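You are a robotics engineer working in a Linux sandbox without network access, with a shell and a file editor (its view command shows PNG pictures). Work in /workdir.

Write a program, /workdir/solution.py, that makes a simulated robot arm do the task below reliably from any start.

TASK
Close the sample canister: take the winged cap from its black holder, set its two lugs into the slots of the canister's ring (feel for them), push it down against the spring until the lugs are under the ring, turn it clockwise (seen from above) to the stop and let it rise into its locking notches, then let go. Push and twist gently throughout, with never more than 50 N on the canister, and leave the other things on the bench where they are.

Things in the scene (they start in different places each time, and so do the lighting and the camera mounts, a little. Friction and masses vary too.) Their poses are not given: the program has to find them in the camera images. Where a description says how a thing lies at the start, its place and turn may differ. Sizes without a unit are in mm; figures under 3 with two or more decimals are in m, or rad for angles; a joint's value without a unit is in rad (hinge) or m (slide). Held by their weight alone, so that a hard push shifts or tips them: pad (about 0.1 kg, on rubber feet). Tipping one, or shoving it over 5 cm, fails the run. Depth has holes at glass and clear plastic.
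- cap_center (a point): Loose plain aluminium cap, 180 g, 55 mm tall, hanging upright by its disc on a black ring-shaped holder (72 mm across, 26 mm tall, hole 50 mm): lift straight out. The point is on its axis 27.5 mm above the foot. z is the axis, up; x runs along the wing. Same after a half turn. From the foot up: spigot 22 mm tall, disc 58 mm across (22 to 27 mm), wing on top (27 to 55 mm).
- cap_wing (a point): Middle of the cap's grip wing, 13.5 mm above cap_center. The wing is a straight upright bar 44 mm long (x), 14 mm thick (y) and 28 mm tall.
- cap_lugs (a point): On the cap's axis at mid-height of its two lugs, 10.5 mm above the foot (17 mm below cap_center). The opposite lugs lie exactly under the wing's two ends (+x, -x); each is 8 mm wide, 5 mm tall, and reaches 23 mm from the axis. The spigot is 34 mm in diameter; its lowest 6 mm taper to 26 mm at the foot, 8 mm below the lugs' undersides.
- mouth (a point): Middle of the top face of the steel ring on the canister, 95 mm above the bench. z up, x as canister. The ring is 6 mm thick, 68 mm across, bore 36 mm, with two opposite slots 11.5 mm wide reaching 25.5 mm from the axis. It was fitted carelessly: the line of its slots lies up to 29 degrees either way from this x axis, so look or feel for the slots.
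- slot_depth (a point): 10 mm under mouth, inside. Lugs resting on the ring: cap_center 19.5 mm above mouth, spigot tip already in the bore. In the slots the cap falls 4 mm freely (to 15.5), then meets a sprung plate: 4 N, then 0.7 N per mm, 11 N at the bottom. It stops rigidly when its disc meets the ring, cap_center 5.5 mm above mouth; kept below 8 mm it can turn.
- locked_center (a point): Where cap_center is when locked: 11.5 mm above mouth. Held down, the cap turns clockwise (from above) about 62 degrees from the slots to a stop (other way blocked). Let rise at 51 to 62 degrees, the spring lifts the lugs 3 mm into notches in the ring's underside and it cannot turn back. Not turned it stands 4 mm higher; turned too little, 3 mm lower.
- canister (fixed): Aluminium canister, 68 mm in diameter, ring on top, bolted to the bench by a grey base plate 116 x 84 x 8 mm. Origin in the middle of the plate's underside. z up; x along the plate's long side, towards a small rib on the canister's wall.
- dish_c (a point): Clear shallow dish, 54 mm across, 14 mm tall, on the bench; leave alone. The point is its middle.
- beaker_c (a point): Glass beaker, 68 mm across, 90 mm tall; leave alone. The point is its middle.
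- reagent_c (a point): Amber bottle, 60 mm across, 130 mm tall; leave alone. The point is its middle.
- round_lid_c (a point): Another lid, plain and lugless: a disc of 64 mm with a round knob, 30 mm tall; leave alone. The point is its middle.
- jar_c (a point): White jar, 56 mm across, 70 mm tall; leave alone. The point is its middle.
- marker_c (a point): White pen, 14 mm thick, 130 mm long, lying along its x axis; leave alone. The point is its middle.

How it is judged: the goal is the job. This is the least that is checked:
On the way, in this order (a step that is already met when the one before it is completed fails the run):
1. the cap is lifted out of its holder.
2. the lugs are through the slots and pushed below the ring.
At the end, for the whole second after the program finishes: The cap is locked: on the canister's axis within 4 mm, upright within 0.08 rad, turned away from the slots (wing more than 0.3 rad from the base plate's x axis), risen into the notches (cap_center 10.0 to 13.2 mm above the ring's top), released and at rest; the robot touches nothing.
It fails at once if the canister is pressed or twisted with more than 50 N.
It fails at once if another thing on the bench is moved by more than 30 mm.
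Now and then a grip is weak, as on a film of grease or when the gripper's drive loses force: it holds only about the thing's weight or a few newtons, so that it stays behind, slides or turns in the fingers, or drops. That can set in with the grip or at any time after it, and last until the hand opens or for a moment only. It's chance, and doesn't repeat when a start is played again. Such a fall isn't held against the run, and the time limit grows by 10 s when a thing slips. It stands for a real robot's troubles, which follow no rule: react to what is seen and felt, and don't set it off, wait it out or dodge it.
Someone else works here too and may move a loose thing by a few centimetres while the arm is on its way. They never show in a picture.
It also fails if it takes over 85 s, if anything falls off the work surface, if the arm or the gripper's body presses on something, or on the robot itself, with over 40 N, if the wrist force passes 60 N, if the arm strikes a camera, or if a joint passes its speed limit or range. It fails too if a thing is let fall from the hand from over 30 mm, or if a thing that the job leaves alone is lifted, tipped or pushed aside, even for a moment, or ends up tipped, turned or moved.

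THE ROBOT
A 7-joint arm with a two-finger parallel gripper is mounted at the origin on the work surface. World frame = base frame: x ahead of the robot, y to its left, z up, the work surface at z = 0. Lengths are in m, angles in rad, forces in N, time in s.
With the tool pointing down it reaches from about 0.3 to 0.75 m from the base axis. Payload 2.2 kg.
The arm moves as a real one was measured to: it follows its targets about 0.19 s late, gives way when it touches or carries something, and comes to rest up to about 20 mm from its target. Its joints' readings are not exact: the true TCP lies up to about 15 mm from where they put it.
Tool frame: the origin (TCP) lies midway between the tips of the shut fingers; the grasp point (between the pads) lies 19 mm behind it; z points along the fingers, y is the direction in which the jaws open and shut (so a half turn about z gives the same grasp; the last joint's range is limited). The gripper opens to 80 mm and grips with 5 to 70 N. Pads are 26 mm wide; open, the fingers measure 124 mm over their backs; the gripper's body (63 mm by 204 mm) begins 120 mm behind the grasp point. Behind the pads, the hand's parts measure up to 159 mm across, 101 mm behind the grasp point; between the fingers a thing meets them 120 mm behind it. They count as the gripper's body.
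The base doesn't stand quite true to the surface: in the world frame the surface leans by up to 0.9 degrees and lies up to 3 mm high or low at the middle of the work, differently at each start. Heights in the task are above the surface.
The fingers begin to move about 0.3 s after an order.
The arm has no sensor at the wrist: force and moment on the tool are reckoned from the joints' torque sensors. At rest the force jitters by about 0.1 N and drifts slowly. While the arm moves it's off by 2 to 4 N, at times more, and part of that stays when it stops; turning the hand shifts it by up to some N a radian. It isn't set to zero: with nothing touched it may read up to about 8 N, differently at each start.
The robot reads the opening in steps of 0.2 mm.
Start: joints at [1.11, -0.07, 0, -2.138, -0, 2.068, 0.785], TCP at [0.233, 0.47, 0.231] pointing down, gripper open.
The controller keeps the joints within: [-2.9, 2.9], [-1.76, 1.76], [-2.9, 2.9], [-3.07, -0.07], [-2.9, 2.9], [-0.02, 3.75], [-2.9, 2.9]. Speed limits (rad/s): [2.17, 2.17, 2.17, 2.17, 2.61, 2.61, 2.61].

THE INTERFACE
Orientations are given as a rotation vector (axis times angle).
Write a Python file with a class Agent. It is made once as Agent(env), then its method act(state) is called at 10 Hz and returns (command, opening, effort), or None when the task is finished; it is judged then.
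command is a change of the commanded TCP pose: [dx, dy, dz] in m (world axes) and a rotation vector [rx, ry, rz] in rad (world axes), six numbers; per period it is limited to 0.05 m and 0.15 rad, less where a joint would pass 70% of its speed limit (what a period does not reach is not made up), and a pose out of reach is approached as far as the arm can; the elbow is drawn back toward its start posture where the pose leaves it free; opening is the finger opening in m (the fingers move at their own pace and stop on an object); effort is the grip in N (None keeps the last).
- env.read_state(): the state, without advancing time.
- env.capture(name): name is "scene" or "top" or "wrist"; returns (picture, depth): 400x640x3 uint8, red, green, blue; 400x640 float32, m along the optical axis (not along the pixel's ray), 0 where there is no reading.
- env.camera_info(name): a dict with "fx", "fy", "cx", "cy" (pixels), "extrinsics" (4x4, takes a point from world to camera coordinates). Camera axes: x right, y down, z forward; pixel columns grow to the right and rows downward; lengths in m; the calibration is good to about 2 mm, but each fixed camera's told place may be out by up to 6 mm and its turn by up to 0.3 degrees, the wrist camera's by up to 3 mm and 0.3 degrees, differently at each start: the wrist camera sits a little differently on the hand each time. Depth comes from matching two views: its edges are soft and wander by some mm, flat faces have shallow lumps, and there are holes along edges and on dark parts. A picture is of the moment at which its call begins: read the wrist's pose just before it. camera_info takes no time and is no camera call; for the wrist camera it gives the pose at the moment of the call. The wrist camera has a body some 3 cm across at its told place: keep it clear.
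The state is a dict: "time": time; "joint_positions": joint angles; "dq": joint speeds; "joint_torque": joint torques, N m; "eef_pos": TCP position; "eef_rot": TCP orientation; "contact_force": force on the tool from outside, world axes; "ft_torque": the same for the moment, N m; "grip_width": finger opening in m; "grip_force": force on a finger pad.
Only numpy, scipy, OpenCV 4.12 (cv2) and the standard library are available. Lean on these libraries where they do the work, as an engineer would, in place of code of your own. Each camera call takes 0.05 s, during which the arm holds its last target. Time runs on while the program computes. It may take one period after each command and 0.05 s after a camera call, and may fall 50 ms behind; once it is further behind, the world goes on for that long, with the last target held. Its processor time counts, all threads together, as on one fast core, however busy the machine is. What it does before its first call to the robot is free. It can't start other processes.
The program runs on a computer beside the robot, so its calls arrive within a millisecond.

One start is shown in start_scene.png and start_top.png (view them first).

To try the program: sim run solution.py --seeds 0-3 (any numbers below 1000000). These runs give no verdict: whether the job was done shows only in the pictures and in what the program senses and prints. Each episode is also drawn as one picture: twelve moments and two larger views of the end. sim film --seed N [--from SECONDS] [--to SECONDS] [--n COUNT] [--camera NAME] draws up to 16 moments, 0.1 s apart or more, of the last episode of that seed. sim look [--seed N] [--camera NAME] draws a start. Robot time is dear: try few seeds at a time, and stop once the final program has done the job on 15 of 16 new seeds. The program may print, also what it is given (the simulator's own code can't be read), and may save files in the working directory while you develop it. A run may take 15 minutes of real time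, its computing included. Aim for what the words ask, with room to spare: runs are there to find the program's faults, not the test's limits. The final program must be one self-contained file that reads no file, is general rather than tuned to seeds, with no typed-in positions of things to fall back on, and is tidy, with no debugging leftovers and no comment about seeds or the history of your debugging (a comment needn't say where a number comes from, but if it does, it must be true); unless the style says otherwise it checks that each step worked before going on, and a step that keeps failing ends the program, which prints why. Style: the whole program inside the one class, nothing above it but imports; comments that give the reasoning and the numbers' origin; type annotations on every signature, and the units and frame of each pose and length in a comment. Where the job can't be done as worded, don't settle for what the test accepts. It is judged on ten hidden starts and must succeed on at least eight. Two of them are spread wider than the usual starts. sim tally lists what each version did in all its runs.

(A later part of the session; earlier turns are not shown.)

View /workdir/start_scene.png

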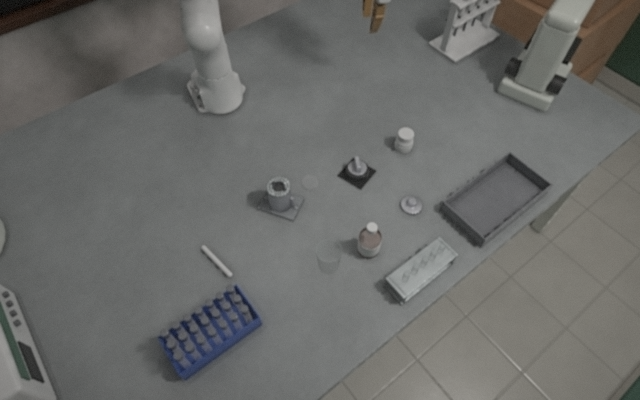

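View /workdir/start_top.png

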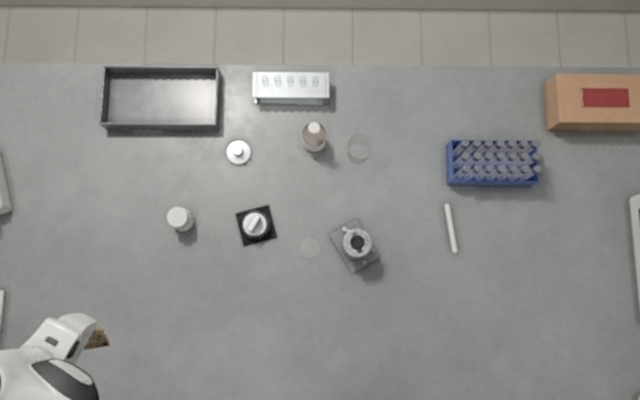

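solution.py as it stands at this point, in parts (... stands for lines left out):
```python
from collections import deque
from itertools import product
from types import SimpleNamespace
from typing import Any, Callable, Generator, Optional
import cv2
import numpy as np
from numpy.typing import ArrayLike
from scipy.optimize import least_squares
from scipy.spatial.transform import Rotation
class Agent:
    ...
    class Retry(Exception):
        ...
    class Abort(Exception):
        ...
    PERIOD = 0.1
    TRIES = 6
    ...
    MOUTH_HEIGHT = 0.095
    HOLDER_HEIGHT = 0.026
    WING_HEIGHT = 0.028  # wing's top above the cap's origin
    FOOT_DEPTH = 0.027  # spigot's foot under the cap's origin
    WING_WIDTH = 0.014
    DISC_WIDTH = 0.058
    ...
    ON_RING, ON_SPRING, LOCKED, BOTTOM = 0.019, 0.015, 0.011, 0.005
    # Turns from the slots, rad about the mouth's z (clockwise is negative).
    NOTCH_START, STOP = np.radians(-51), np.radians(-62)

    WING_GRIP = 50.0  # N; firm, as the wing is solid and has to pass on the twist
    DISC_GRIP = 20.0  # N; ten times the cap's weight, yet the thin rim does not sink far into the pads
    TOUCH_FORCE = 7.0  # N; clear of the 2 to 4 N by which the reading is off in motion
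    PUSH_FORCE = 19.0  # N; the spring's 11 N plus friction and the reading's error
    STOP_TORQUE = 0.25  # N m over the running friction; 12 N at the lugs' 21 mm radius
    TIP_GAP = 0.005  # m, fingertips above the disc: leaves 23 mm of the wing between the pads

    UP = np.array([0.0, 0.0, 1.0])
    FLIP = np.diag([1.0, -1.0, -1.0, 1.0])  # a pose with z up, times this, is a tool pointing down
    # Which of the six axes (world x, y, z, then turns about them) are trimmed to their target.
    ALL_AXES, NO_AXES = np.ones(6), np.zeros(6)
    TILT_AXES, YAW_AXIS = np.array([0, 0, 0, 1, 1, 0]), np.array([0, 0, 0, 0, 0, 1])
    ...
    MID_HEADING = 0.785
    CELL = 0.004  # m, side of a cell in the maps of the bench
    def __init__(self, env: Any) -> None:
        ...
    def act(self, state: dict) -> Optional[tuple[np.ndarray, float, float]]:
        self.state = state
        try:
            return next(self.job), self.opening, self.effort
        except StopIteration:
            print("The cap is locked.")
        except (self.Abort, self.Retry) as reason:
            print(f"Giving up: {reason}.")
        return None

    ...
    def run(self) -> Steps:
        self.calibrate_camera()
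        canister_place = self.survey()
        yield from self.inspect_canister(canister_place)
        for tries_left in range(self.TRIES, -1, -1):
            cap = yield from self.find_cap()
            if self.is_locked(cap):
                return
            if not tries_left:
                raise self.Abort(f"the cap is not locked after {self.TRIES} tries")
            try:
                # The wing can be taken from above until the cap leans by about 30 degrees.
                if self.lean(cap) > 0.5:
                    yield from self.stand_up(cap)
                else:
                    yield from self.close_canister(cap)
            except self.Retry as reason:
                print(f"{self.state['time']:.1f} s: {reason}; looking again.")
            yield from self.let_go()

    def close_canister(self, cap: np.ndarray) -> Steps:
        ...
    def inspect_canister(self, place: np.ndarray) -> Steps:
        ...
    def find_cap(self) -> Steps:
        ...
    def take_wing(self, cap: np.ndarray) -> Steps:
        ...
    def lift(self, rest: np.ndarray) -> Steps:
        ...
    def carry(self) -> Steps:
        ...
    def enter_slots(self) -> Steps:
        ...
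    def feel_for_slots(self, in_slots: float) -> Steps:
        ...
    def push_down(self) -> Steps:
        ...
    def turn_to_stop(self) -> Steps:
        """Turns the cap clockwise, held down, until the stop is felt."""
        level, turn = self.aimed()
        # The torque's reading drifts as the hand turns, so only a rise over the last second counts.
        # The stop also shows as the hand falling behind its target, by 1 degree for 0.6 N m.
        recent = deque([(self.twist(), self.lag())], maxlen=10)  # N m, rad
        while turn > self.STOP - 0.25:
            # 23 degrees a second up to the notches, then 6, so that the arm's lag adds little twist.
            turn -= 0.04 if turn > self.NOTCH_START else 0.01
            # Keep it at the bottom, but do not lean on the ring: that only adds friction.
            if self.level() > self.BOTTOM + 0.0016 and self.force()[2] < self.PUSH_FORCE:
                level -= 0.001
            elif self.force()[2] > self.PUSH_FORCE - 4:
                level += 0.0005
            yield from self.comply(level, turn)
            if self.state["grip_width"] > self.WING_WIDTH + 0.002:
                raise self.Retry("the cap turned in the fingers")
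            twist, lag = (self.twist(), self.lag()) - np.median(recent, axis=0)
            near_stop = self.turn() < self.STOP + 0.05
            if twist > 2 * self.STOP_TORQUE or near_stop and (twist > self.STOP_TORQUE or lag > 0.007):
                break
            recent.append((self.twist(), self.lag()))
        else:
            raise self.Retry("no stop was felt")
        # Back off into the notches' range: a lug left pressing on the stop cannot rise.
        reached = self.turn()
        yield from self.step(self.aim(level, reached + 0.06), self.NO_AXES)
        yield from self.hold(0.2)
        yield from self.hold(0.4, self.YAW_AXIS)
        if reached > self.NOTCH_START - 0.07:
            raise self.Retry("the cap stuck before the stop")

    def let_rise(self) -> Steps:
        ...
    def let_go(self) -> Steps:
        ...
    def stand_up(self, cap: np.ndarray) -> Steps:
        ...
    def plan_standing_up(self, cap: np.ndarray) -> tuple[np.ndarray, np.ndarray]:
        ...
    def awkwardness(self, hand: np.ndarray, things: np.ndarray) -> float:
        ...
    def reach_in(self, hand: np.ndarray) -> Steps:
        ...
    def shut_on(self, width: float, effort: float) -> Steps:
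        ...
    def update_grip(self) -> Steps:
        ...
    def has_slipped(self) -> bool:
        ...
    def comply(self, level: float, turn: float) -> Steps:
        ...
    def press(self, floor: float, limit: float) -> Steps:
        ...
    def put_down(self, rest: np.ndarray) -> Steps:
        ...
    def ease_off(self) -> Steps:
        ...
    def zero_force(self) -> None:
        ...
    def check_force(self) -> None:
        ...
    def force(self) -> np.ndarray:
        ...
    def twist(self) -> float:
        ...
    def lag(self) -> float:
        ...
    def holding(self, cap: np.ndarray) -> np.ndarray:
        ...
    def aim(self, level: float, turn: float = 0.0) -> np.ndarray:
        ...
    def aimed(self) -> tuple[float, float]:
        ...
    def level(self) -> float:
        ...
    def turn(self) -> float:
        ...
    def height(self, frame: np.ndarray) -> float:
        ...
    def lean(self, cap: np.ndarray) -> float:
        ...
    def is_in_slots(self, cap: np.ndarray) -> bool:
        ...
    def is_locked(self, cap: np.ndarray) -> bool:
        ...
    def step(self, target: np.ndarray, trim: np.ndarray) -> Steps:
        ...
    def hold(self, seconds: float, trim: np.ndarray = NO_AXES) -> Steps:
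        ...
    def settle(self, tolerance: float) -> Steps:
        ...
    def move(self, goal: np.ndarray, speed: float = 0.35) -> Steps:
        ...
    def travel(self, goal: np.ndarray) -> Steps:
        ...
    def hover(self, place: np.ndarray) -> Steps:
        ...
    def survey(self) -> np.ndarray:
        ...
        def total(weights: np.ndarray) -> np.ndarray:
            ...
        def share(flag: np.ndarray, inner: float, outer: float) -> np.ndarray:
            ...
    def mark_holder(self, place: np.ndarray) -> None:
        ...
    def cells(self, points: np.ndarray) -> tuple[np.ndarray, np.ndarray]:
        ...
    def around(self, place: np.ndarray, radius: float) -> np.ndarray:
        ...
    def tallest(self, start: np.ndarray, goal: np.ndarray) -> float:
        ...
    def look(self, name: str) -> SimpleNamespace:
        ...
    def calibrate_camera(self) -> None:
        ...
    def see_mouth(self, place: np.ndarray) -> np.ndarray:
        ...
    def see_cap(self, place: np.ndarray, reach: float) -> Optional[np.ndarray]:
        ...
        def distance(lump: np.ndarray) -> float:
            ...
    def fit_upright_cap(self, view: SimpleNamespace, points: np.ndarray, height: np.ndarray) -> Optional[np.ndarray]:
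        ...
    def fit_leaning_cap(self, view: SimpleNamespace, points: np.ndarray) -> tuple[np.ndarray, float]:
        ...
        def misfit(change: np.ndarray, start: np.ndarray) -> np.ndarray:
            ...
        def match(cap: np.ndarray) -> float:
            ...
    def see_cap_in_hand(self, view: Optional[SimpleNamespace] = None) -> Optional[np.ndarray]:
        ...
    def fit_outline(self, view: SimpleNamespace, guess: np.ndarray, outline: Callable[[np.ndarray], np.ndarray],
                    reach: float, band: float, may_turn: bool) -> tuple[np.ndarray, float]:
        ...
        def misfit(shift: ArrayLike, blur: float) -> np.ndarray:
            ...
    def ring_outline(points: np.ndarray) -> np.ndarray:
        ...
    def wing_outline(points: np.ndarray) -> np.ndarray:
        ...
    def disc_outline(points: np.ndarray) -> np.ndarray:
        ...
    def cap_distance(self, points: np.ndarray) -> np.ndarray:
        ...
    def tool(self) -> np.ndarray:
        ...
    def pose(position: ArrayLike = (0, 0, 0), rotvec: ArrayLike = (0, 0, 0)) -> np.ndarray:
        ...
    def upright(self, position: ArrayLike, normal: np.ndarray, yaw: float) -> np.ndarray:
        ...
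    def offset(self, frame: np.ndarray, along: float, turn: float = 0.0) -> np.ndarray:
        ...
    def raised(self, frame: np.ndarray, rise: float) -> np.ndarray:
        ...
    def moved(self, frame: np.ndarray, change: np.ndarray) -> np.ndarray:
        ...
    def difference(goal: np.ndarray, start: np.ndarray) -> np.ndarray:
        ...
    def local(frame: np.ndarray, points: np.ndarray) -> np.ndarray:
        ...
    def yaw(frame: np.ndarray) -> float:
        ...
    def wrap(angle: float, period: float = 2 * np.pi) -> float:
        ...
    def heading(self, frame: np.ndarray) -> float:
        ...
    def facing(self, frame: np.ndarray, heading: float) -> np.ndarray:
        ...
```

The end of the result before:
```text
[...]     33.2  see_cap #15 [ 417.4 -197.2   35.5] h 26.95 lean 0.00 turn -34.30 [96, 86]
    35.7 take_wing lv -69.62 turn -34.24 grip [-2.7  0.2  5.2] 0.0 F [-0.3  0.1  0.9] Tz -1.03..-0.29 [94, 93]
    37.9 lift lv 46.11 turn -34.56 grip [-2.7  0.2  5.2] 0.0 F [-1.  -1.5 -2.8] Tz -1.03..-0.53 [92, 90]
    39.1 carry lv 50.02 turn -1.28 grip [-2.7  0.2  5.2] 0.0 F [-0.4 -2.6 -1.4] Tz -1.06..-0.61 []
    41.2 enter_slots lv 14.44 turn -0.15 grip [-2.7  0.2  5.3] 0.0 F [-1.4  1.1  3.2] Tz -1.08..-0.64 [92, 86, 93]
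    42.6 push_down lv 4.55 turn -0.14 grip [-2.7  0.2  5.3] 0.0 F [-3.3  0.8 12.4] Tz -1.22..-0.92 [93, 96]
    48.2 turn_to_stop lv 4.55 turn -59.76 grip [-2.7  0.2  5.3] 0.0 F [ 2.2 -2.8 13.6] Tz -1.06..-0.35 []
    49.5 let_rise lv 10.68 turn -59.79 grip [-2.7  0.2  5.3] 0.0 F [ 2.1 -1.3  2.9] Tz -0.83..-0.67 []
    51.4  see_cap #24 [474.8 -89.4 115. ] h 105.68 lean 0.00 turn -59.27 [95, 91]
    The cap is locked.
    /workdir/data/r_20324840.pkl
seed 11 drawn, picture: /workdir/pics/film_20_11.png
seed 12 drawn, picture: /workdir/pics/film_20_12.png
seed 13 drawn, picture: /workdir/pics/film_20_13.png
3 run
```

```bash
cd /workdir; cat > dev/stop.py <<'E'
import pickle,glob,numpy as np,sys,os
from scipy.spatial.transform import Rotation as R
np.set_printoptions(precision=2,suppress=True,linewidth=250)
for f in sorted(glob.glob('data/r_*.pkl'),key=os.path.getmtime)[-int(sys.argv[1]):]:
    log,_=pickle.load(open(f,'rb'))
    I=[i for i,l in enumerate(log) if l.get('phase')=='turn_to_stop' and l['turn']<-.9]
    if not I: continue
    end=min(I,key=lambda i:log[i]['turn'])
    lag=lambda i:-np.degrees((R.from_matrix(log[i-3]['ref'][:3,:3])*R.from_rotvec(log[i]['eef_rot']).inv()).as_rotvec()[2])
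    J=range(end-16,end+1)
    print(f);print(' turn',np.array([np.degrees(log[i]['turn']) for i in J]).round(1));print(' lag ',np.array([lag(i) for i in J]));print(' Tz  ',np.array([log[i]['ft_torque'][2] for i in J]))
E
python3 dev/stop.py 10
```

View /workdir/pics/film_20_12.png

```text
data/r_19941951.pkl
 turn [-55.5 -56.1 -56.7 -57.3 -58.  -58.6 -59.1 -59.7 -60.3 -60.9 -61.4 -62.  -62.5 -63.  -63.4 -63.7 -64. ]
 lag  [0.66 0.66 0.66 0.61 0.47 0.47 0.47 0.46 0.46 0.47 0.47 0.47 0.51 0.61 0.81 1.05 1.35]
 Tz   [-0.16 -0.17 -0.17 -0.29 -0.19 -0.22 -0.19 -0.16 -0.17 -0.13 -0.14 -0.17 -0.11 -0.02  0.08  0.23  0.27]
data/r_19949129.pkl
 turn [-58.  -58.6 -59.2 -59.8 -60.5 -61.  -61.6 -62.2 -62.7 -63.3 -63.9 -64.4 -64.9 -65.4 -65.9 -66.3 -66.7]
 lag  [2.2  2.19 2.2  2.17 2.05 2.04 2.04 2.05 2.06 2.07 2.1  2.16 2.22 2.3  2.39 2.5  2.71]
 Tz   [0.58 0.61 0.66 0.57 0.67 0.66 0.65 0.61 0.59 0.52 0.52 0.56 0.61 0.69 0.71 0.79 0.8 ]
data/r_19965774.pkl
 turn [-60.2 -60.7 -61.3 -61.9 -62.5 -63.  -63.6 -64.1 -64.6 -65.2 -65.8 -66.3 -66.8 -67.2 -67.6 -68.1 -68.4]
 lag  [0.04 0.03 0.02 0.02 0.01 0.03 0.07 0.12 0.16 0.17 0.17 0.2  0.3  0.43 0.56 0.7  0.91]
 Tz   [-0.09 -0.07 -0.05 -0.02  0.02  0.01  0.03  0.01  0.02 -0.02 -0.02  0.02  0.06  0.15  0.18  0.24  0.31]
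data/r_20102066.pkl
 turn [-53.7 -54.3 -54.9 -55.5 -56.1 -56.7 -57.2 -57.8 -58.4 -58.9 -59.5 -60.1 -60.6 -61.1 -61.5 -61.8 -62.1]
 lag  [2.2  2.18 2.16 2.15 2.14 2.13 2.14 2.14 2.14 2.16 2.17 2.18 2.2  2.29 2.5  2.73 3.04]
 Tz   [0.56 0.51 0.53 0.53 0.52 0.56 0.56 0.51 0.53 0.53 0.5  0.54 0.55 0.66 0.73 0.85 0.9 ]
data/r_20102654.pkl
 turn [-54.4 -54.9 -55.5 -56.  -56.6 -57.2 -57.7 -58.3 -58.9 -59.4 -60.  -60.6 -61.2 -61.7 -62.2 -62.6 -63. ]
 lag  [2.34 2.36 2.37 2.38 2.39 2.4  2.4  2.41 2.41 2.41 2.42 2.42 2.42 2.46 2.56 2.66 2.84]
 Tz   [-0.51 -0.53 -0.59 -0.56 -0.55 -0.59 -0.66 -0.67 -0.68 -0.67 -0.65 -0.64 -0.65 -0.54 -0.46 -0.35 -0.35]
data/r_20324840.pkl
 turn [-56.2 -56.8 -57.3 -57.9 -58.5 -59.  -59.6 -60.2 -60.7 -61.2 -61.7 -62.2 -62.7 -63.2 -63.8 -64.2 -64.5]
 lag  [1.67 1.67 1.68 1.69 1.69 1.7  1.7  1.71 1.77 1.86 1.93 2.   2.04 2.08 2.11 2.22 2.49]
 Tz   [-0.73 -0.76 -0.78 -0.78 -0.78 -0.76 -0.8  -0.81 -0.77 -0.79 -0.79 -0.68 -0.59 -0.55 -0.56 -0.39 -0.35]
data/r_20336324.pkl
 turn [-52.  -52.6 -53.2 -53.8 -54.3 -54.9 -55.5 -56.1 -56.6 -57.2 -57.8 -58.3 -58.9 -59.5 -60.  -60.5 -60.9]
 lag  [2.41 2.4  2.39 2.39 2.38 2.39 2.38 2.39 2.39 2.38 2.38 2.39 2.39 2.39 2.42 2.51 2.69]
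 Tz   [0.82 0.81 0.91 0.87 0.92 0.82 0.75 0.7  0.71 0.72 0.8  0.78 0.85 0.91 1.03 1.05 1.07]
data/r_20352610.pkl
 turn [-55.5 -56.  -56.6 -57.2 -57.8 -58.3 -58.9 -59.5 -60.  -60.6 -61.2 -61.7 -62.2 -62.7 -63.1 -63.6 -64. ]
 lag  [1.84 1.83 1.83 1.82 1.82 1.83 1.83 1.83 1.84 1.85 1.87 1.87 1.93 2.06 2.17 2.28 2.47]
 Tz   [0.17 0.18 0.18 0.14 0.17 0.18 0.18 0.19 0.19 0.2  0.2  0.21 0.29 0.32 0.37 0.41 0.42]
```

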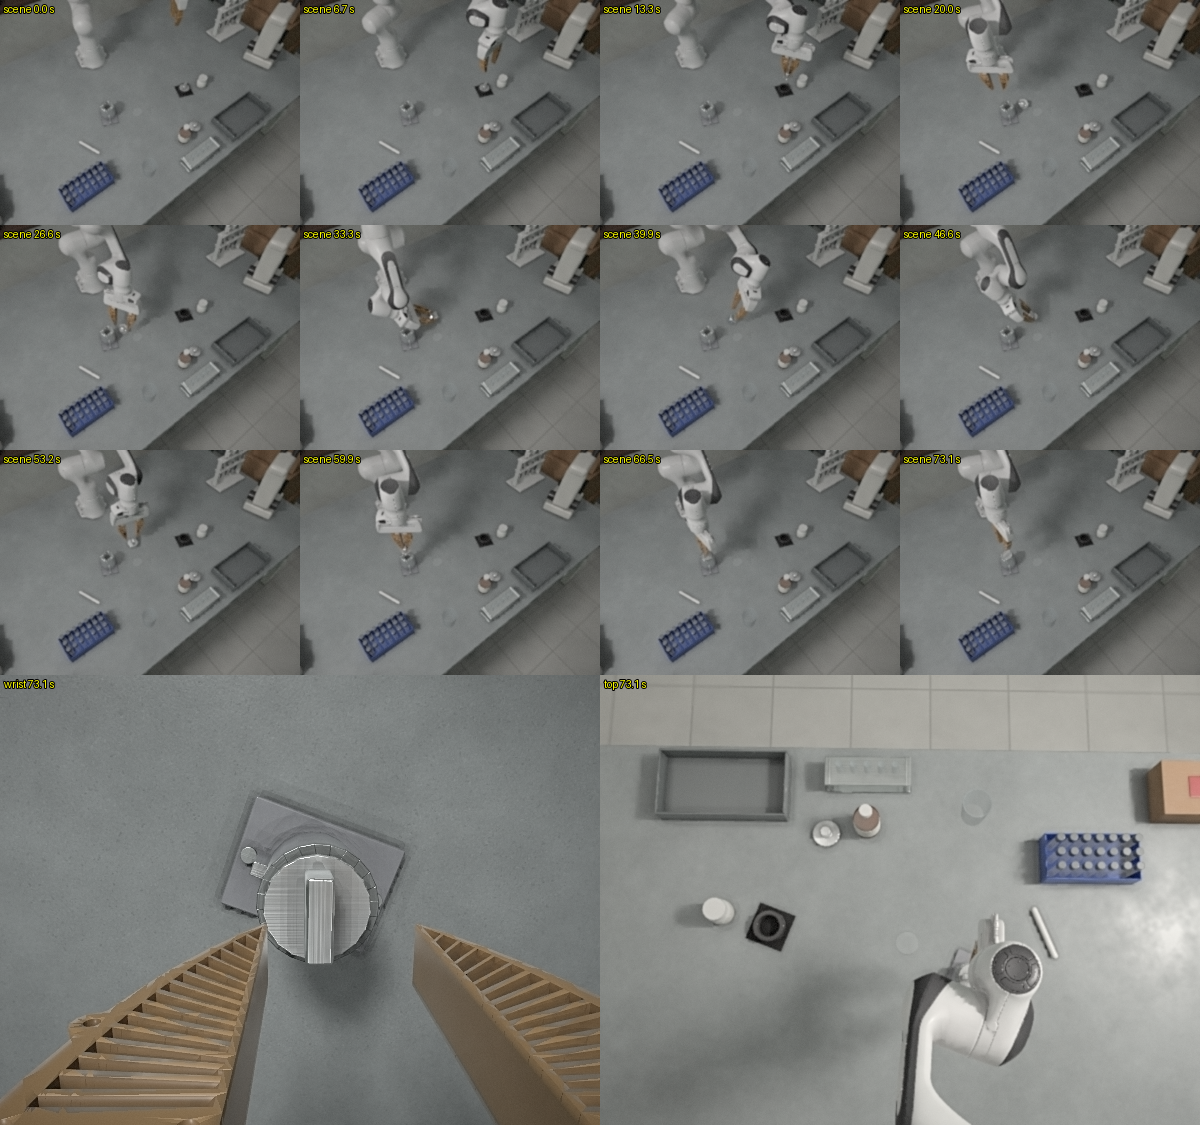

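```bash
cd /workdir; python3 - <<'E'
s=open('/workdir/solution.py').read()
def rep(a,b,n=1):
    global s
    assert s.count(a)==n,(a,s.count(a))
    s=s.replace(a,b)
def between(a,b,new):
    global s
    i=s.index(a); j=s.index(b,i); s=s[:i]+new+s[j:]
between("    STOP_TORQUE =","    TIP_GAP",'''    STOP_LAG = 0.0055  # rad that the hand falls behind at the stop, for about 0.2 N m of twist
    JAM_TORQUE = 0.5  # N m over the running friction; 24 N at the lugs' 21 mm radius
''')
between("        # The torque's reading drifts","        recent = deque",'''        # The stop shows best as the hand falling behind its target. The torque's reading wanders
        # by tenths of a N m as the hand turns, so it only guards against a jam on the way.
        # Both are compared with the last second, which takes out offsets and friction.
''')
between("            near_stop = self.turn()","                break\n            recent",'''            if twist > self.JAM_TORQUE or (self.turn() < self.STOP + 0.06 and lag > self.STOP_LAG):
''')
rep('''        except StopIteration:
            print("The cap is locked.")
        except (self.Abort, self.Retry) as reason:
            print(f"Giving up: {reason}.")
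        return None
''','''        except StopIteration:
            return None
        except (self.Abort, self.Retry) as reason:
            print(f"Giving up: {reason}.")
            return None
''')
rep('''            if self.is_locked(cap):
                return
''','''            if self.is_locked(cap):
                seat = np.linalg.inv(self.mouth) @ cap
                print(f"Locked: disc {seat[2, 3] * 1000:.1f} mm above the ring, "
                      f"{np.degrees(-self.yaw(seat) % np.pi):.0f} degrees clockwise of the slots.")
                return
''')
open('/workdir/solution.py','w').write(s)
import pickle,glob,numpy as np,os
for f in sorted(glob.glob('data/r_*.pkl'),key=os.path.getmtime)[-9:]:
    log,_=pickle.load(open(f,'rb'))
    q=np.array([l['joint_positions'] for l in log])
    print(round(max(np.linalg.norm(log[i-3]['ref'][:3,3]-log[i]['eef_pos']) for i in range(3,len(log))),3),q.min(0).round(1),q.max(0).round(1))
E
cat solution.py
```

```text
0.037 [-0.7 -0.1 -0.4 -2.3 -0.1  1.5 -1.7] [ 1.1  0.9  0.3 -1.4  0.7  2.6  2. ]
0.019 [-0.7 -0.1 -0.4 -2.2 -1.   1.8 -1.7] [ 1.1  0.7  0.2 -1.5  0.4  2.6  2.5]
0.02 [-0.1 -0.4 -0.4 -2.5 -0.1  2.1 -1.1] [ 1.1  0.5  0.1 -1.7  0.   2.4  1.2]
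0.022 [-0.5 -0.1 -0.4 -2.3 -0.   2.1  0.3] [ 1.1  0.3  0.3 -2.1  0.1  2.5  2.2]
0.015 [-0.5 -0.4 -0.3 -2.6 -0.4  1.4 -2.3] [ 1.1  0.5  0.4 -1.7  0.2  2.4  0.8]
0.135 [-0.2 -0.5 -2.7 -3.1 -0.2  2.1 -2.3] [ 2.9  0.5  0.2 -1.9  2.9  3.8  2.3]
0.017 [-0.5 -0.4 -0.4 -2.6 -0.4  2.  -0.8] [ 1.1  0.6  0.1 -1.6  0.6  2.6  2.1]
0.018 [-0.6 -0.6 -0.4 -2.8 -0.5  2.1 -2. ] [ 1.1  0.4  0.6 -1.9  1.2  2.8  2.3]
0.017 [-0.3 -0.4 -0.4 -2.6 -0.5  1.9 -2.3] [ 1.1  0.5  0.4 -1.9  0.7  2.6  0.8]
from collections import deque
from itertools import product
from types import SimpleNamespace
from typing import Any, Callable, Generator, Optional

import cv2
import numpy as np
from numpy.typing import ArrayLike
from scipy.optimize import least_squares
from scipy.spatial.transform import Rotation


class Agent:
    """Closes the canister with its bayonet cap.

    The top camera tells roughly where things are. All fine work is measured with the wrist
    camera: it sees ring, cap and fingers alike, so the errors of the joint readings cancel.
    The job is a loop that looks at how the cap lies and does what is left to do from there,
    which makes the first try, the recovery from a slip and the final check the same code.

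    Units are m, rad, N and s. A pose is a 4x4 matrix, in the world frame (as the joint readings
    give it) unless a comment says otherwise. A "height" is above the bench, a "level" is that
    of the cap's origin above the mouth. The frames:
      cap:   origin in the middle of the disc's top face (0.5 mm under cap_center),
             z towards the wing, x along the wing and the lugs
      mouth: origin in the middle of the ring's top face, z up, x along the slots
      tool:  origin at the TCP, z along the fingers, y across the jaws
    Methods that take time are generators of commands, one for each control period.
    """

    class Retry(Exception):
        """A step failed, and the hand may be opened for a new try."""

    class Abort(Exception):
        """The job cannot go on."""

    Steps = Generator[np.ndarray, None, Any]

    PERIOD = 0.1
    TRIES = 6

    # Sizes from the task's description, m.
    MOUTH_HEIGHT = 0.095
    HOLDER_HEIGHT = 0.026
    WING_HEIGHT = 0.028  # wing's top above the cap's origin
    FOOT_DEPTH = 0.027  # spigot's foot under the cap's origin
    WING_WIDTH = 0.014
    DISC_WIDTH = 0.058
    # Levels, m: the description's figures for cap_center less 0.5 mm.
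    ON_RING, ON_SPRING, LOCKED, BOTTOM = 0.019, 0.015, 0.011, 0.005
    # Turns from the slots, rad about the mouth's z (clockwise is negative).
    NOTCH_START, STOP = np.radians(-51), np.radians(-62)

    WING_GRIP = 50.0  # N; firm, as the wing is solid and has to pass on the twist
    DISC_GRIP = 20.0  # N; ten times the cap's weight, yet the thin rim does not sink far into the pads
    TOUCH_FORCE = 7.0  # N; clear of the 2 to 4 N by which the reading is off in motion
    PUSH_FORCE = 19.0  # N; the spring's 11 N plus friction and the reading's error
    STOP_LAG = 0.0055  # rad that the hand falls behind at the stop, for about 0.2 N m of twist
    JAM_TORQUE = 0.5  # N m over the running friction; 24 N at the lugs' 21 mm radius
    TIP_GAP = 0.005  # m, fingertips above the disc: leaves 23 mm of the wing between the pads

    UP = np.array([0.0, 0.0, 1.0])
    FLIP = np.diag([1.0, -1.0, -1.0, 1.0])  # a pose with z up, times this, is a tool pointing down
    # Which of the six axes (world x, y, z, then turns about them) are trimmed to their target.
    ALL_AXES, NO_AXES = np.ones(6), np.zeros(6)
    TILT_AXES, YAW_AXIS = np.array([0, 0, 0, 1, 1, 0]), np.array([0, 0, 0, 0, 0, 1])
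    # The last joint is mid-range when the tool's x lies 0.785 rad left of its bearing from the base.
    MID_HEADING = 0.785
    CELL = 0.004  # m, side of a cell in the maps of the bench

    def __init__(self, env: Any) -> None:
        cv2.setNumThreads(1)
        self.env = env
        self.state = env.read_state()
        self.opening = 0.08  # m
        self.effort = self.WING_GRIP  # N
        self.target = self.tool()  # pose the tool is meant to have
        self.trail = deque([self.target] * 3, maxlen=3)  # the last targets, oldest first
        self.error = np.zeros(6)  # last following error: m and rad, world axes
        self.force_zero = np.array(self.state["contact_force"])  # N, world axes: the reading with nothing touched
        self.camera_shift = np.zeros(3)  # m, tool frame: wrist camera's true place less its told one
        self.map_corner = np.array([0.1, -0.7])  # m, world xy; the map covers the arm's reach
        self.skyline = np.zeros((200, 350))  # m, height of what stands in each cell
        self.bench = np.eye(4)  # a pose whose xy plane is the bench as last seen
        self.mouth = np.eye(4)  # pose of the mouth
        self.cap_place = np.zeros(2)  # m, world xy where the cap is expected
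        self.grip = np.eye(4)  # pose of the held cap, tool frame
        self.first_grip: Optional[np.ndarray] = None  # the same just after the fingers shut
        self.grip_width: Optional[float] = None  # m, the opening at that moment; None when not holding
        lattice = np.mgrid[-29:30:2, -29:30:2, -27:29:2].reshape(3, -1).T / 1000
        self.cap_body = lattice[self.cap_distance(lattice) < 1e-6][::3]  # points in the cap, cap frame
        # Half sizes in x and y of the open fingers, knuckles, body, camera and wrist, by distance
        # behind the TCP, and from them points on the hand in the tool frame; m.
        sections = ((0.013, 0.043, 0.01), (0.013, 0.05, 0.04), (0.013, 0.06, 0.08), (0.03, 0.08, 0.12),
                    (0.032, 0.102, 0.139), (0.08, 0.035, 0.17), (0.08, 0.08, 0.3))
        self.hand_body = np.array([(i * x, j * y, -back) for x, y, back in sections
                                   for i in (-1, 0, 1) for j in (-1, -0.5, 0, 0.5, 1)])
        self.job = self.run()

    def act(self, state: dict) -> Optional[tuple[np.ndarray, float, float]]:
        self.state = state
        try:
            return next(self.job), self.opening, self.effort
        except StopIteration:
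            return None
        except (self.Abort, self.Retry) as reason:
            print(f"Giving up: {reason}.")
            return None

    # ------------------------------------------------------------------ the job

    def run(self) -> Steps:
        self.calibrate_camera()
        canister_place = self.survey()
        yield from self.inspect_canister(canister_place)
        for tries_left in range(self.TRIES, -1, -1):
            cap = yield from self.find_cap()
            if self.is_locked(cap):
                seat = np.linalg.inv(self.mouth) @ cap
                print(f"Locked: disc {seat[2, 3] * 1000:.1f} mm above the ring, "
                      f"{np.degrees(-self.yaw(seat) % np.pi):.0f} degrees clockwise of the slots.")
                return
            if not tries_left:
                raise self.Abort(f"the cap is not locked after {self.TRIES} tries")
            try:
                # The wing can be taken from above until the cap leans by about 30 degrees.
                if self.lean(cap) > 0.5:
                    yield from self.stand_up(cap)
                else:
                    yield from self.close_canister(cap)
            except self.Retry as reason:
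                print(f"{self.state['time']:.1f} s: {reason}; looking again.")
            yield from self.let_go()

    def close_canister(self, cap: np.ndarray) -> Steps:
        """Does whatever is left of the job, given the pose of the loose cap."""
        cap = yield from self.take_wing(cap)
        if not self.is_in_slots(cap):
            yield from self.lift(cap)
            yield from self.carry()
            yield from self.enter_slots()
        yield from self.push_down()
        yield from self.turn_to_stop()
        yield from self.let_rise()

    def inspect_canister(self, place: np.ndarray) -> Steps:
        """Measures the mouth while the hand is empty. place: its rough world xy, m."""
        yield from self.hover(place)
        # Of the two ways round, take the one that leaves the last joint room for the clockwise turn.
        self.mouth = self.facing(self.see_mouth(place), self.MID_HEADING + 0.1)
        # Measure again from near by, with the hand turned as it will be when it brings the cap.
        yield from self.move(self.offset(self.mouth, 0.055) @ self.FLIP)
        turns = []  # rad about the first estimate's z; depth edges wander, so take three pictures
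        for _ in range(3):
            yield from self.hold(0.1)
            seen = self.see_mouth(self.mouth[:2, 3])
            turns.append(self.wrap(self.yaw(np.linalg.inv(self.mouth) @ seen), np.pi))
        self.mouth = self.upright(seen[:3, 3], seen[:3, 2], self.yaw(self.mouth) + np.mean(turns))
        self.map_corner += self.mouth[:2, 3] - place  # brings the map in line with the joint readings

    def find_cap(self) -> Steps:
        """Returns the pose of the loose cap, searching round about if it is not where expected."""
        if np.linalg.norm(self.target[:2, 3] - self.cap_place) < 0.02:
            cap = self.see_cap(self.cap_place, 0.02)
            if cap is not None:
                return cap
        # From up there the camera sees some 0.15 m all round, except behind the fingers.
        for shift in ((0, 0), (-0.1, 0), (0, 0.15), (0, -0.15), (0.1, 0)):
            place = self.cap_place + shift
            place *= np.clip(np.linalg.norm(place), 0.32, 0.7) / np.linalg.norm(place)
            yield from self.hover(place)
            cap = self.see_cap(place, 0.25)
            if cap is not None:
                self.cap_place = cap[:2, 3]
                return cap
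        raise self.Abort("the cap is nowhere to be seen")

    def take_wing(self, cap: np.ndarray) -> Steps:
        """Grips the wing from above. Takes the cap's pose and returns it as measured from near by."""
        # Take it the way round that needs the least turning later, within the last joint's range.
        heading = self.heading(self.mouth) + self.STOP / 2
        if not self.is_in_slots(cap):
            heading = np.clip(self.heading(self.mouth), self.MID_HEADING - 0.8, self.MID_HEADING + 0.8)
        self.opening = 0.06
        for _ in range(3):  # someone may move it meanwhile: go on only when two looks agree
            expected = self.facing(cap, heading)
            yield from self.travel(self.offset(expected, 0.05) @ self.FLIP)
            yield from self.settle(0.003)
            cap = self.see_cap(expected[:2, 3], 0.08)
            if cap is None or self.lean(cap) > 0.6:
                raise self.Retry("the cap is no longer where it was seen")
            cap = self.facing(cap, self.heading(expected))
            self.cap_place = cap[:2, 3]
            change = self.difference(cap, expected)
            if np.linalg.norm(change[:3]) < 0.008 and np.linalg.norm(change[3:]) < 0.2:
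                break
        else:
            raise self.Retry("the cap does not keep still")
        self.opening = 0.04
        yield from self.reach_in(self.offset(cap, self.TIP_GAP) @ self.FLIP)
        between = self.see_cap_in_hand()
        if between is None or np.abs(between[:2, 3]).max() > 0.007:
            raise self.Retry("the wing is not between the fingers")
        yield from self.shut_on(self.WING_WIDTH, self.WING_GRIP)
        self.first_grip = None
        yield from self.update_grip()
        self.first_grip = self.grip
        return cap

    def lift(self, rest: np.ndarray) -> Steps:
        """Lifts the cap straight out of its rest pose, and puts it back if it slides in the fingers."""
        if abs(self.height(rest) - self.HOLDER_HEIGHT - 0.005) < 0.002:
            self.mark_holder(rest[:2, 3])
        # 25 mm to spare under the foot: more than the wing can slide before it leaves the pads.
        top = max(self.MOUTH_HEIGHT, self.tallest(rest, self.mouth)) + self.FOOT_DEPTH + 0.025
        # Slowly until the 22 mm spigot is out, then up to the height for carrying.
        for rise, speed in ((0.035, 0.06), (max(top - self.height(rest), 0.04), 0.2)):
            yield from self.move(self.holding(self.raised(rest, rise)), speed)
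            yield from self.update_grip()
            if self.has_slipped():
                yield from self.put_down(rest)
                raise self.Retry("the cap slid in the fingers")

    def carry(self) -> Steps:
        """Brings the cap over the mouth at its present height, then to where the ring shows beside it."""
        level = (np.linalg.inv(self.mouth) @ self.target @ self.grip)[2, 3]
        yield from self.move(self.aim(level), 0.25)
        if level > 0.06:
            yield from self.move(self.aim(0.052), 0.15)
        yield from self.settle(0.003)

    def enter_slots(self) -> Steps:
        """Lowers the spigot into the bore and the lugs into the slots."""
        for _ in range(3):
            view = yield from self.update_grip()
            ring, match = self.fit_outline(view, self.mouth, self.ring_outline, 0.042, 0.003, False)
            if match > 0.75 and np.linalg.norm(ring[:3, 3] - self.mouth[:3, 3]) < 0.008:
                self.mouth = ring
            # One unbroken descent, because each new start shifts the arm sideways by some mm.
            # The force is zeroed again on the move, just above the ring, to take out the friction.
            self.zero_force()
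            yield from self.press(self.FOOT_DEPTH + 0.007, self.TOUCH_FORCE)
            if self.force()[2] < self.TOUCH_FORCE:
                self.zero_force()
            in_slots = (self.ON_RING + self.ON_SPRING) / 2
            yield from self.press(in_slots - 0.001, self.TOUCH_FORCE)
            yield from self.update_grip()
            if in_slots < self.level() < self.FOOT_DEPTH - 0.002:  # in the bore, but held up
                yield from self.feel_for_slots(in_slots)
            if self.level() < in_slots:
                return
            print(f"{self.state['time']:.1f} s: the cap stopped {self.level() * 1000:.0f} mm above the ring.")
            yield from self.ease_off()
            if self.has_slipped() and self.level() < self.ON_RING + 0.002:
                raise self.Retry("the cap slid in the fingers")
            yield from self.move(self.aim(0.052), 0.06)
            yield from self.settle(0.003)
        raise self.Abort("the lugs do not go into the slots")

    def feel_for_slots(self, in_slots: float) -> Steps:
        """Rocks the lugs on the ring, ever wider, until the cap sinks below the level in_slots (m)."""
        level, turn = self.aimed()
        # 1.5 degrees a period: the lugs have 9 degrees of play in the slots and need time to drop.
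        for end in np.radians((8, -8, 20, -20, 0)):
< truncated lines 274-730 >
...e} camera does not show the bench")
        design, z = np.c_[points[bench, :2], np.ones(len(bench))], points[bench, 2]
        plane = np.array([0, 0, np.median(z)])
        for band in (0.015, 0.006, 0.003, 0.002):
            near = np.abs(z - design @ plane) < band
            plane = np.linalg.lstsq(design[near], z[near], rcond=None)[0]
        normal = np.r_[-plane[:2], 1] / np.linalg.norm(np.r_[plane[:2], 1])
        self.bench = self.upright((0, 0, plane[2]), normal, 0)
        grey = cv2.cvtColor(picture, cv2.COLOR_RGB2GRAY).ravel()
        return SimpleNamespace(tool=tool, camera=camera, eye=camera[:3, 3], lens=lens, depth=depth, valid=valid,
                               rays=rays, points=points, normal=normal, height=points @ normal - plane[2] * normal[2],
                               dark=grey < 0.55 * np.median(grey[bench]))

    def calibrate_camera(self) -> None:
        """Finds how far the wrist camera sits sideways of its told place, from the open fingers."""
        view = self.look("wrist")
        points = self.local(view.tool, view.points[view.valid])
        fingers = points[(points[:, 2] > -0.07) & (points[:, 2] < -0.02)]
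        pads = fingers[np.abs(fingers[:, 0]) < 0.005]
        middle = np.mean([np.median(pads[side * pads[:, 1] > 0, 1]) for side in (1, -1)])
        front = np.percentile(fingers[:, 0], 90)  # the face towards the camera: half a finger's width
        self.camera_shift = np.clip([0.0125 - front, -middle, 0], -0.004, 0.004)

    def see_mouth(self, place: np.ndarray) -> np.ndarray:
        """Pose of the open mouth near a world xy (m), either way round."""
        for _ in range(3):
            view = self.look("wrist")
            top = view.points[view.valid & (np.abs(view.height - self.MOUTH_HEIGHT) < 0.003)]
            top = top[np.linalg.norm(top[:, :2] - place, axis=1) < 0.065]
            if len(top) > 500:
                guess = self.upright(top.mean(0), view.normal, 0)
                mouth, match = self.fit_outline(view, guess, self.ring_outline, 0.044, 0.003, True)
                if match > 0.75:
                    return mouth
        raise self.Abort("the wrist camera does not show the canister's ring")

    def see_cap(self, place: np.ndarray, reach: float) -> Optional[np.ndarray]:
        """Pose of the loose cap within reach (m) of a world xy (m), however it lies; None if not seen."""
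        view = self.look("wrist")
        smooth = cv2.morphologyEx(view.depth, cv2.MORPH_GRADIENT, np.ones((3, 3))).ravel() < 0.006
        holder = view.dark & (view.height < self.HOLDER_HEIGHT + 0.003)
        keep = view.valid & smooth & ~holder & (view.height > 0.012)
        points, height = view.points[keep], view.height[keep]
        # The canister, with more margin where it is too high to be mistaken for a cap on the bench.
        canister = np.linalg.norm(self.local(self.mouth, points)[:, :2], axis=1) < np.where(height > 0.06, 0.055, 0.039)
        keep = ~(canister & (height < self.MOUTH_HEIGHT + 0.003)) & (self.local(view.tool, points)[:, 2] > 0.012)
        points, height = points[keep], height[keep]  # now without canister and fingers
        filled = np.zeros(self.skyline.shape, np.uint8)
        filled[self.cells(points)] = 1
        labels = cv2.connectedComponents(filled)[1][self.cells(points)]

        def distance(lump: np.ndarray) -> float:
            return float(np.linalg.norm(points[lump, :2] - place, axis=1).min())

        lumps = [labels == label for label in np.flatnonzero(np.bincount(labels) > 600)]
        lumps = sorted((lump for lump in lumps if distance(lump) < reach), key=distance)
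        # The cap is under 60 mm tall however it lies: what is lower than that is what it lies on.
        lumps = [lump & (height > np.percentile(height[lump], 99) - 0.06) for lump in lumps]
        for lump in lumps:
            cap = self.fit_upright_cap(view, points[lump], height[lump])
            if cap is not None:
                return cap
        for lump in lumps:
            if np.ptp(points[lump], axis=0).max() < 0.11:
                cap, match = self.fit_leaning_cap(view, points[lump])
                if match > 0.8:  # the cap scores over 0.9, wrong poses and other things under 0.7
                    return cap
        return None

    def fit_upright_cap(self, view: SimpleNamespace, points: np.ndarray, height: np.ndarray) -> Optional[np.ndarray]:
        """Cap pose if these world points (m) with their heights (m) show a wing on a level disc."""
        top = points[height > np.percentile(height, 97) - 0.003]
        if not 0.03 < np.ptp(top[:, :2], axis=0).max() < 0.052:
            return None
        guess = self.upright(np.median(top, 0), view.normal, 0)
        wing, wing_match = self.fit_outline(view, guess, self.wing_outline, 0.033, 0.01, True)
        guess = self.offset(wing, -self.WING_HEIGHT)
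        disc, disc_match = self.fit_outline(view, guess, self.disc_outline, 0.036, 0.0025, False)
        fits = min(wing_match, disc_match) > 0.78 and np.linalg.norm(disc[:3, 3] - guess[:3, 3]) < 0.003
        return disc if fits else None

    def fit_leaning_cap(self, view: SimpleNamespace, points: np.ndarray) -> tuple[np.ndarray, float]:
        """The cap pose that best explains these world points (m), and how well: 1 is perfect."""
        points = points[::len(points) // 250 + 1]
        low, high = np.percentile(points, (1, 99), axis=0)
        # Start from all ways it can lie (it rests at 54 or 128 degrees), centred under the points' top.
        angles = list(product(range(0, 360, 30), (10, 35, 54, 75, 104, 128, 170), range(0, 180, 30)))
        starts = []
        for turn in Rotation.from_euler("ZYZ", angles, degrees=True).as_matrix():
            body = turn @ self.cap_body[::5].T
            start = np.eye(4)
            start[:3, :3] = turn
            start[:3, 3] = np.r_[(low + high - body.min(1) - body.max(1))[:2] / 2, high[2] - body[2].max()]
            starts.append(start)

        def misfit(change: np.ndarray, start: np.ndarray) -> np.ndarray:
            return self.cap_distance(self.local(self.moved(start, change), points))

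        def match(cap: np.ndarray) -> float:
            """Share of points on the cap, less a penalty for parts of it that the camera sees through."""
            seen = self.local(view.camera, self.cap_body @ cap[:3, :3].T + cap[:3, 3]) @ view.lens.T
            columns, rows = np.rint(seen[:, :2] / seen[:, 2:]).astype(int).T
            depth = view.depth[np.clip(rows, 0, view.depth.shape[0] - 1), np.clip(columns, 0, view.depth.shape[1] - 1)]
            on_cap = np.abs(self.cap_distance(self.local(cap, points))) < 0.0015
            return float(on_cap.mean() - 2 * np.mean(depth > seen[:, 2] + 0.005))

        rough = [np.minimum(np.abs(self.cap_distance(self.local(start, points))), 0.008).mean() for start in starts]
        best, best_match = starts[0], -np.inf
        for start in (starts[i] for i in np.argsort(rough)[:20]):
            change = least_squares(misfit, np.zeros(6), args=(start,), loss="cauchy", f_scale=0.002,
                                   x_scale=np.repeat([0.001, 0.04], 3), ftol=1e-3, max_nfev=20).x
            cap = self.moved(start, change)
            if match(cap) > best_match:
                best, best_match = cap, match(cap)
            if best_match > 0.92:
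                break
        return best, best_match

    def see_cap_in_hand(self, view: Optional[SimpleNamespace] = None) -> Optional[np.ndarray]:
        """Pose of the cap between the fingers, tool frame; None if it is not there.

        The pads set its turn. The wing's top, seen between them, gives its depth and its
        pitch, and the front half of the disc's rim gives its axis.
        """
        view = view or self.look("wrist")
        points = self.local(view.tool, view.points[view.valid])
        strip = points[(np.abs(points[:, 1]) < 0.003) & (np.abs(points[:, 0]) < 0.014) & (np.abs(points[:, 2] + 0.015) < 0.025)]
        if len(strip) < 150:
            return None
        line = cv2.fitLine(strip[:, [0, 2]].astype(np.float32), cv2.DIST_L1, 0, 1e-4, 1e-3).ravel()
        pitch = self.wrap(np.arctan2(line[1], line[0]), np.pi)
        if abs(pitch) < 0.05:  # lumps in the depth and the give of the pads account for this much
            pitch = 0.0
        wing = self.pose((0, 0, line[3] - line[2] * np.tan(pitch)), (0, -pitch, 0)) @ self.FLIP
        guess = view.tool @ self.offset(wing, -self.WING_HEIGHT)
        disc, match = self.fit_outline(view, guess, self.disc_outline, 0.038, 0.0025, False)
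        return np.linalg.inv(view.tool) @ disc if match > 0.6 else None

    def fit_outline(self, view: SimpleNamespace, guess: np.ndarray, outline: Callable[[np.ndarray], np.ndarray],
                    reach: float, band: float, may_turn: bool) -> tuple[np.ndarray, float]:
        """Fits the outline of a flat face that lies about in the xy plane of the pose guess.

        Each ray that crosses the plane within reach (m) either ends within band (m) of it, on the
        face, or passes on. Rays that end before it tell nothing and are left out, so the face may
        be partly hidden. Returns the face's pose and the overlap of outline and picture (0 to 1).
        """
        eye, rays = self.local(guess, view.eye), view.rays @ guess[:3, :3]
        rise = eye[2] + rays[:, 2] * view.depth.ravel()
        in_front = (view.valid & (rise > band + 0.004)).reshape(view.depth.shape).astype(np.uint8)
        hidden = cv2.dilate(in_front, np.ones((9, 9))).ravel() > 0  # with its soft edge
        crossing = eye[:2] - rays[:, :2] * (eye[2] / rays[:, 2:])
        keep = np.flatnonzero((np.einsum("ij,ij->i", crossing, crossing) < reach ** 2) & ~hidden)[::3]
        on_face = (view.valid & (rise > -band))[keep]
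        if on_face.sum() < 50:
            return guess, 0.0
        lift = np.median(rise[keep][on_face])
        crossing = eye[:2] - rays[keep, :2] * ((eye[2] - lift) / rays[keep, 2:])

        def misfit(shift: ArrayLike, blur: float) -> np.ndarray:
            """shift: x, y (m) and turn (rad) in the guess's frame; blur: width of the soft edge, m."""
            cos, sin = np.cos(shift[2] * may_turn), np.sin(shift[2] * may_turn)
            distance = outline((crossing - shift[:2]) @ np.array([[cos, -sin], [sin, cos]]))
            return 0.5 - 0.5 * np.tanh(distance / blur) - on_face

        turns = np.radians(np.arange(-90, 90, 10)) if may_turn else [0.0]
        shift = np.array([0, 0, turns[np.argmin([np.sum(misfit((0, 0, turn), 0.002) ** 2) for turn in turns])]])
        for blur in (0.003, 0.001):
            shift = least_squares(misfit, shift, args=(blur,), x_scale=[0.001, 0.001, 0.05], ftol=1e-4, max_nfev=12).x
        inside = misfit(shift, 0.001) + on_face > 0.5
        face = guess @ self.pose((*shift[:2], lift), (0, 0, shift[2] * may_turn))
        return face, np.sum(inside & on_face) / np.sum(inside | on_face)

    # ------------------------------------------------------------------ shapes
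    # Signed distances (m, negative inside) of points in the part's own frame; sizes as described.

    @staticmethod
    def ring_outline(points: np.ndarray) -> np.ndarray:
        radius = np.hypot(points[:, 0], points[:, 1])
        slots = np.maximum(radius - 0.0255, np.abs(points[:, 1]) - 0.00575)
        return np.maximum(radius - 0.034, -np.minimum(radius - 0.018, slots))

    @staticmethod
    def wing_outline(points: np.ndarray) -> np.ndarray:
        return np.maximum(np.abs(points[:, 0]) - 0.022, np.abs(points[:, 1]) - 0.007)

    @staticmethod
    def disc_outline(points: np.ndarray) -> np.ndarray:
        return np.hypot(points[:, 0], points[:, 1]) - 0.029

    def cap_distance(self, points: np.ndarray) -> np.ndarray:
        x, y, z = points.T
        spigot = np.hypot(x, y) - np.interp(z, (-0.027, -0.021), (0.013, 0.017))
        lugs = np.maximum(np.abs(x) - 0.023, np.abs(y) - 0.004)
        parts = ((self.wing_outline(points), -0.002, 0.028), (self.disc_outline(points), -0.005, 0.0),
                 (spigot, -0.027, -0.003), (lugs, -0.019, -0.014))  # outline, bottom, top
        return np.min([np.maximum(side, np.maximum(bottom - z, z - top)) for side, bottom, top in parts], axis=0)

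    # ------------------------------------------------------------------ poses

    def tool(self) -> np.ndarray:
        return self.pose(self.state["eef_pos"], self.state["eef_rot"])

    @staticmethod
    def pose(position: ArrayLike = (0, 0, 0), rotvec: ArrayLike = (0, 0, 0)) -> np.ndarray:
        frame = np.eye(4)
        frame[:3, :3] = Rotation.from_rotvec(np.array(rotvec, float)).as_matrix()
        frame[:3, 3] = position
        return frame

    def upright(self, position: ArrayLike, normal: np.ndarray, yaw: float) -> np.ndarray:
        """A pose with z along a nearly vertical normal and x at yaw (rad) from the world's x."""
        return self.offset(self.pose(position, np.cross(self.UP, normal)), 0, yaw)

    def offset(self, frame: np.ndarray, along: float, turn: float = 0.0) -> np.ndarray:
        """A pose shifted along (m) and turned about (rad) its own z."""
        return frame @ self.pose((0, 0, along), (0, 0, turn))

    def raised(self, frame: np.ndarray, rise: float) -> np.ndarray:
        """A pose shifted by rise (m) along the world's z."""
        return self.pose((0, 0, rise)) @ frame

    def moved(self, frame: np.ndarray, change: np.ndarray) -> np.ndarray:
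        """A pose shifted (m) and turned about its origin (rotation vector, rad), in world axes."""
        result = self.pose(frame[:3, 3] + change[:3], change[3:])
        result[:3, :3] = result[:3, :3] @ frame[:3, :3]
        return result

    @staticmethod
    def difference(goal: np.ndarray, start: np.ndarray) -> np.ndarray:
        """The change for which moved(start, change) is goal."""
        return np.r_[goal[:3, 3] - start[:3, 3], Rotation.from_matrix(goal[:3, :3] @ start[:3, :3].T).as_rotvec()]

    @staticmethod
    def local(frame: np.ndarray, points: np.ndarray) -> np.ndarray:
        """World points (m) in a pose's own frame."""
        return (points - frame[:3, 3]) @ frame[:3, :3]

    @staticmethod
    def yaw(frame: np.ndarray) -> float:
        return float(np.arctan2(frame[1, 0], frame[0, 0]))

    @staticmethod
    def wrap(angle: float, period: float = 2 * np.pi) -> float:
        return (angle + period / 2) % period - period / 2

    def heading(self, frame: np.ndarray) -> float:
        """Angle (rad) from a pose's bearing from the base to its x: it stands for the last joint's angle."""
        return self.MID_HEADING + self.wrap(self.yaw(frame) - np.arctan2(frame[1, 3], frame[0, 3]) - self.MID_HEADING)

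    def facing(self, frame: np.ndarray, heading: float) -> np.ndarray:
        """A pose or its half turn about z, whichever is nearer to this heading (rad)."""
        return self.offset(frame, 0, np.pi * (abs(self.wrap(self.heading(frame) - heading)) > np.pi / 2))
```

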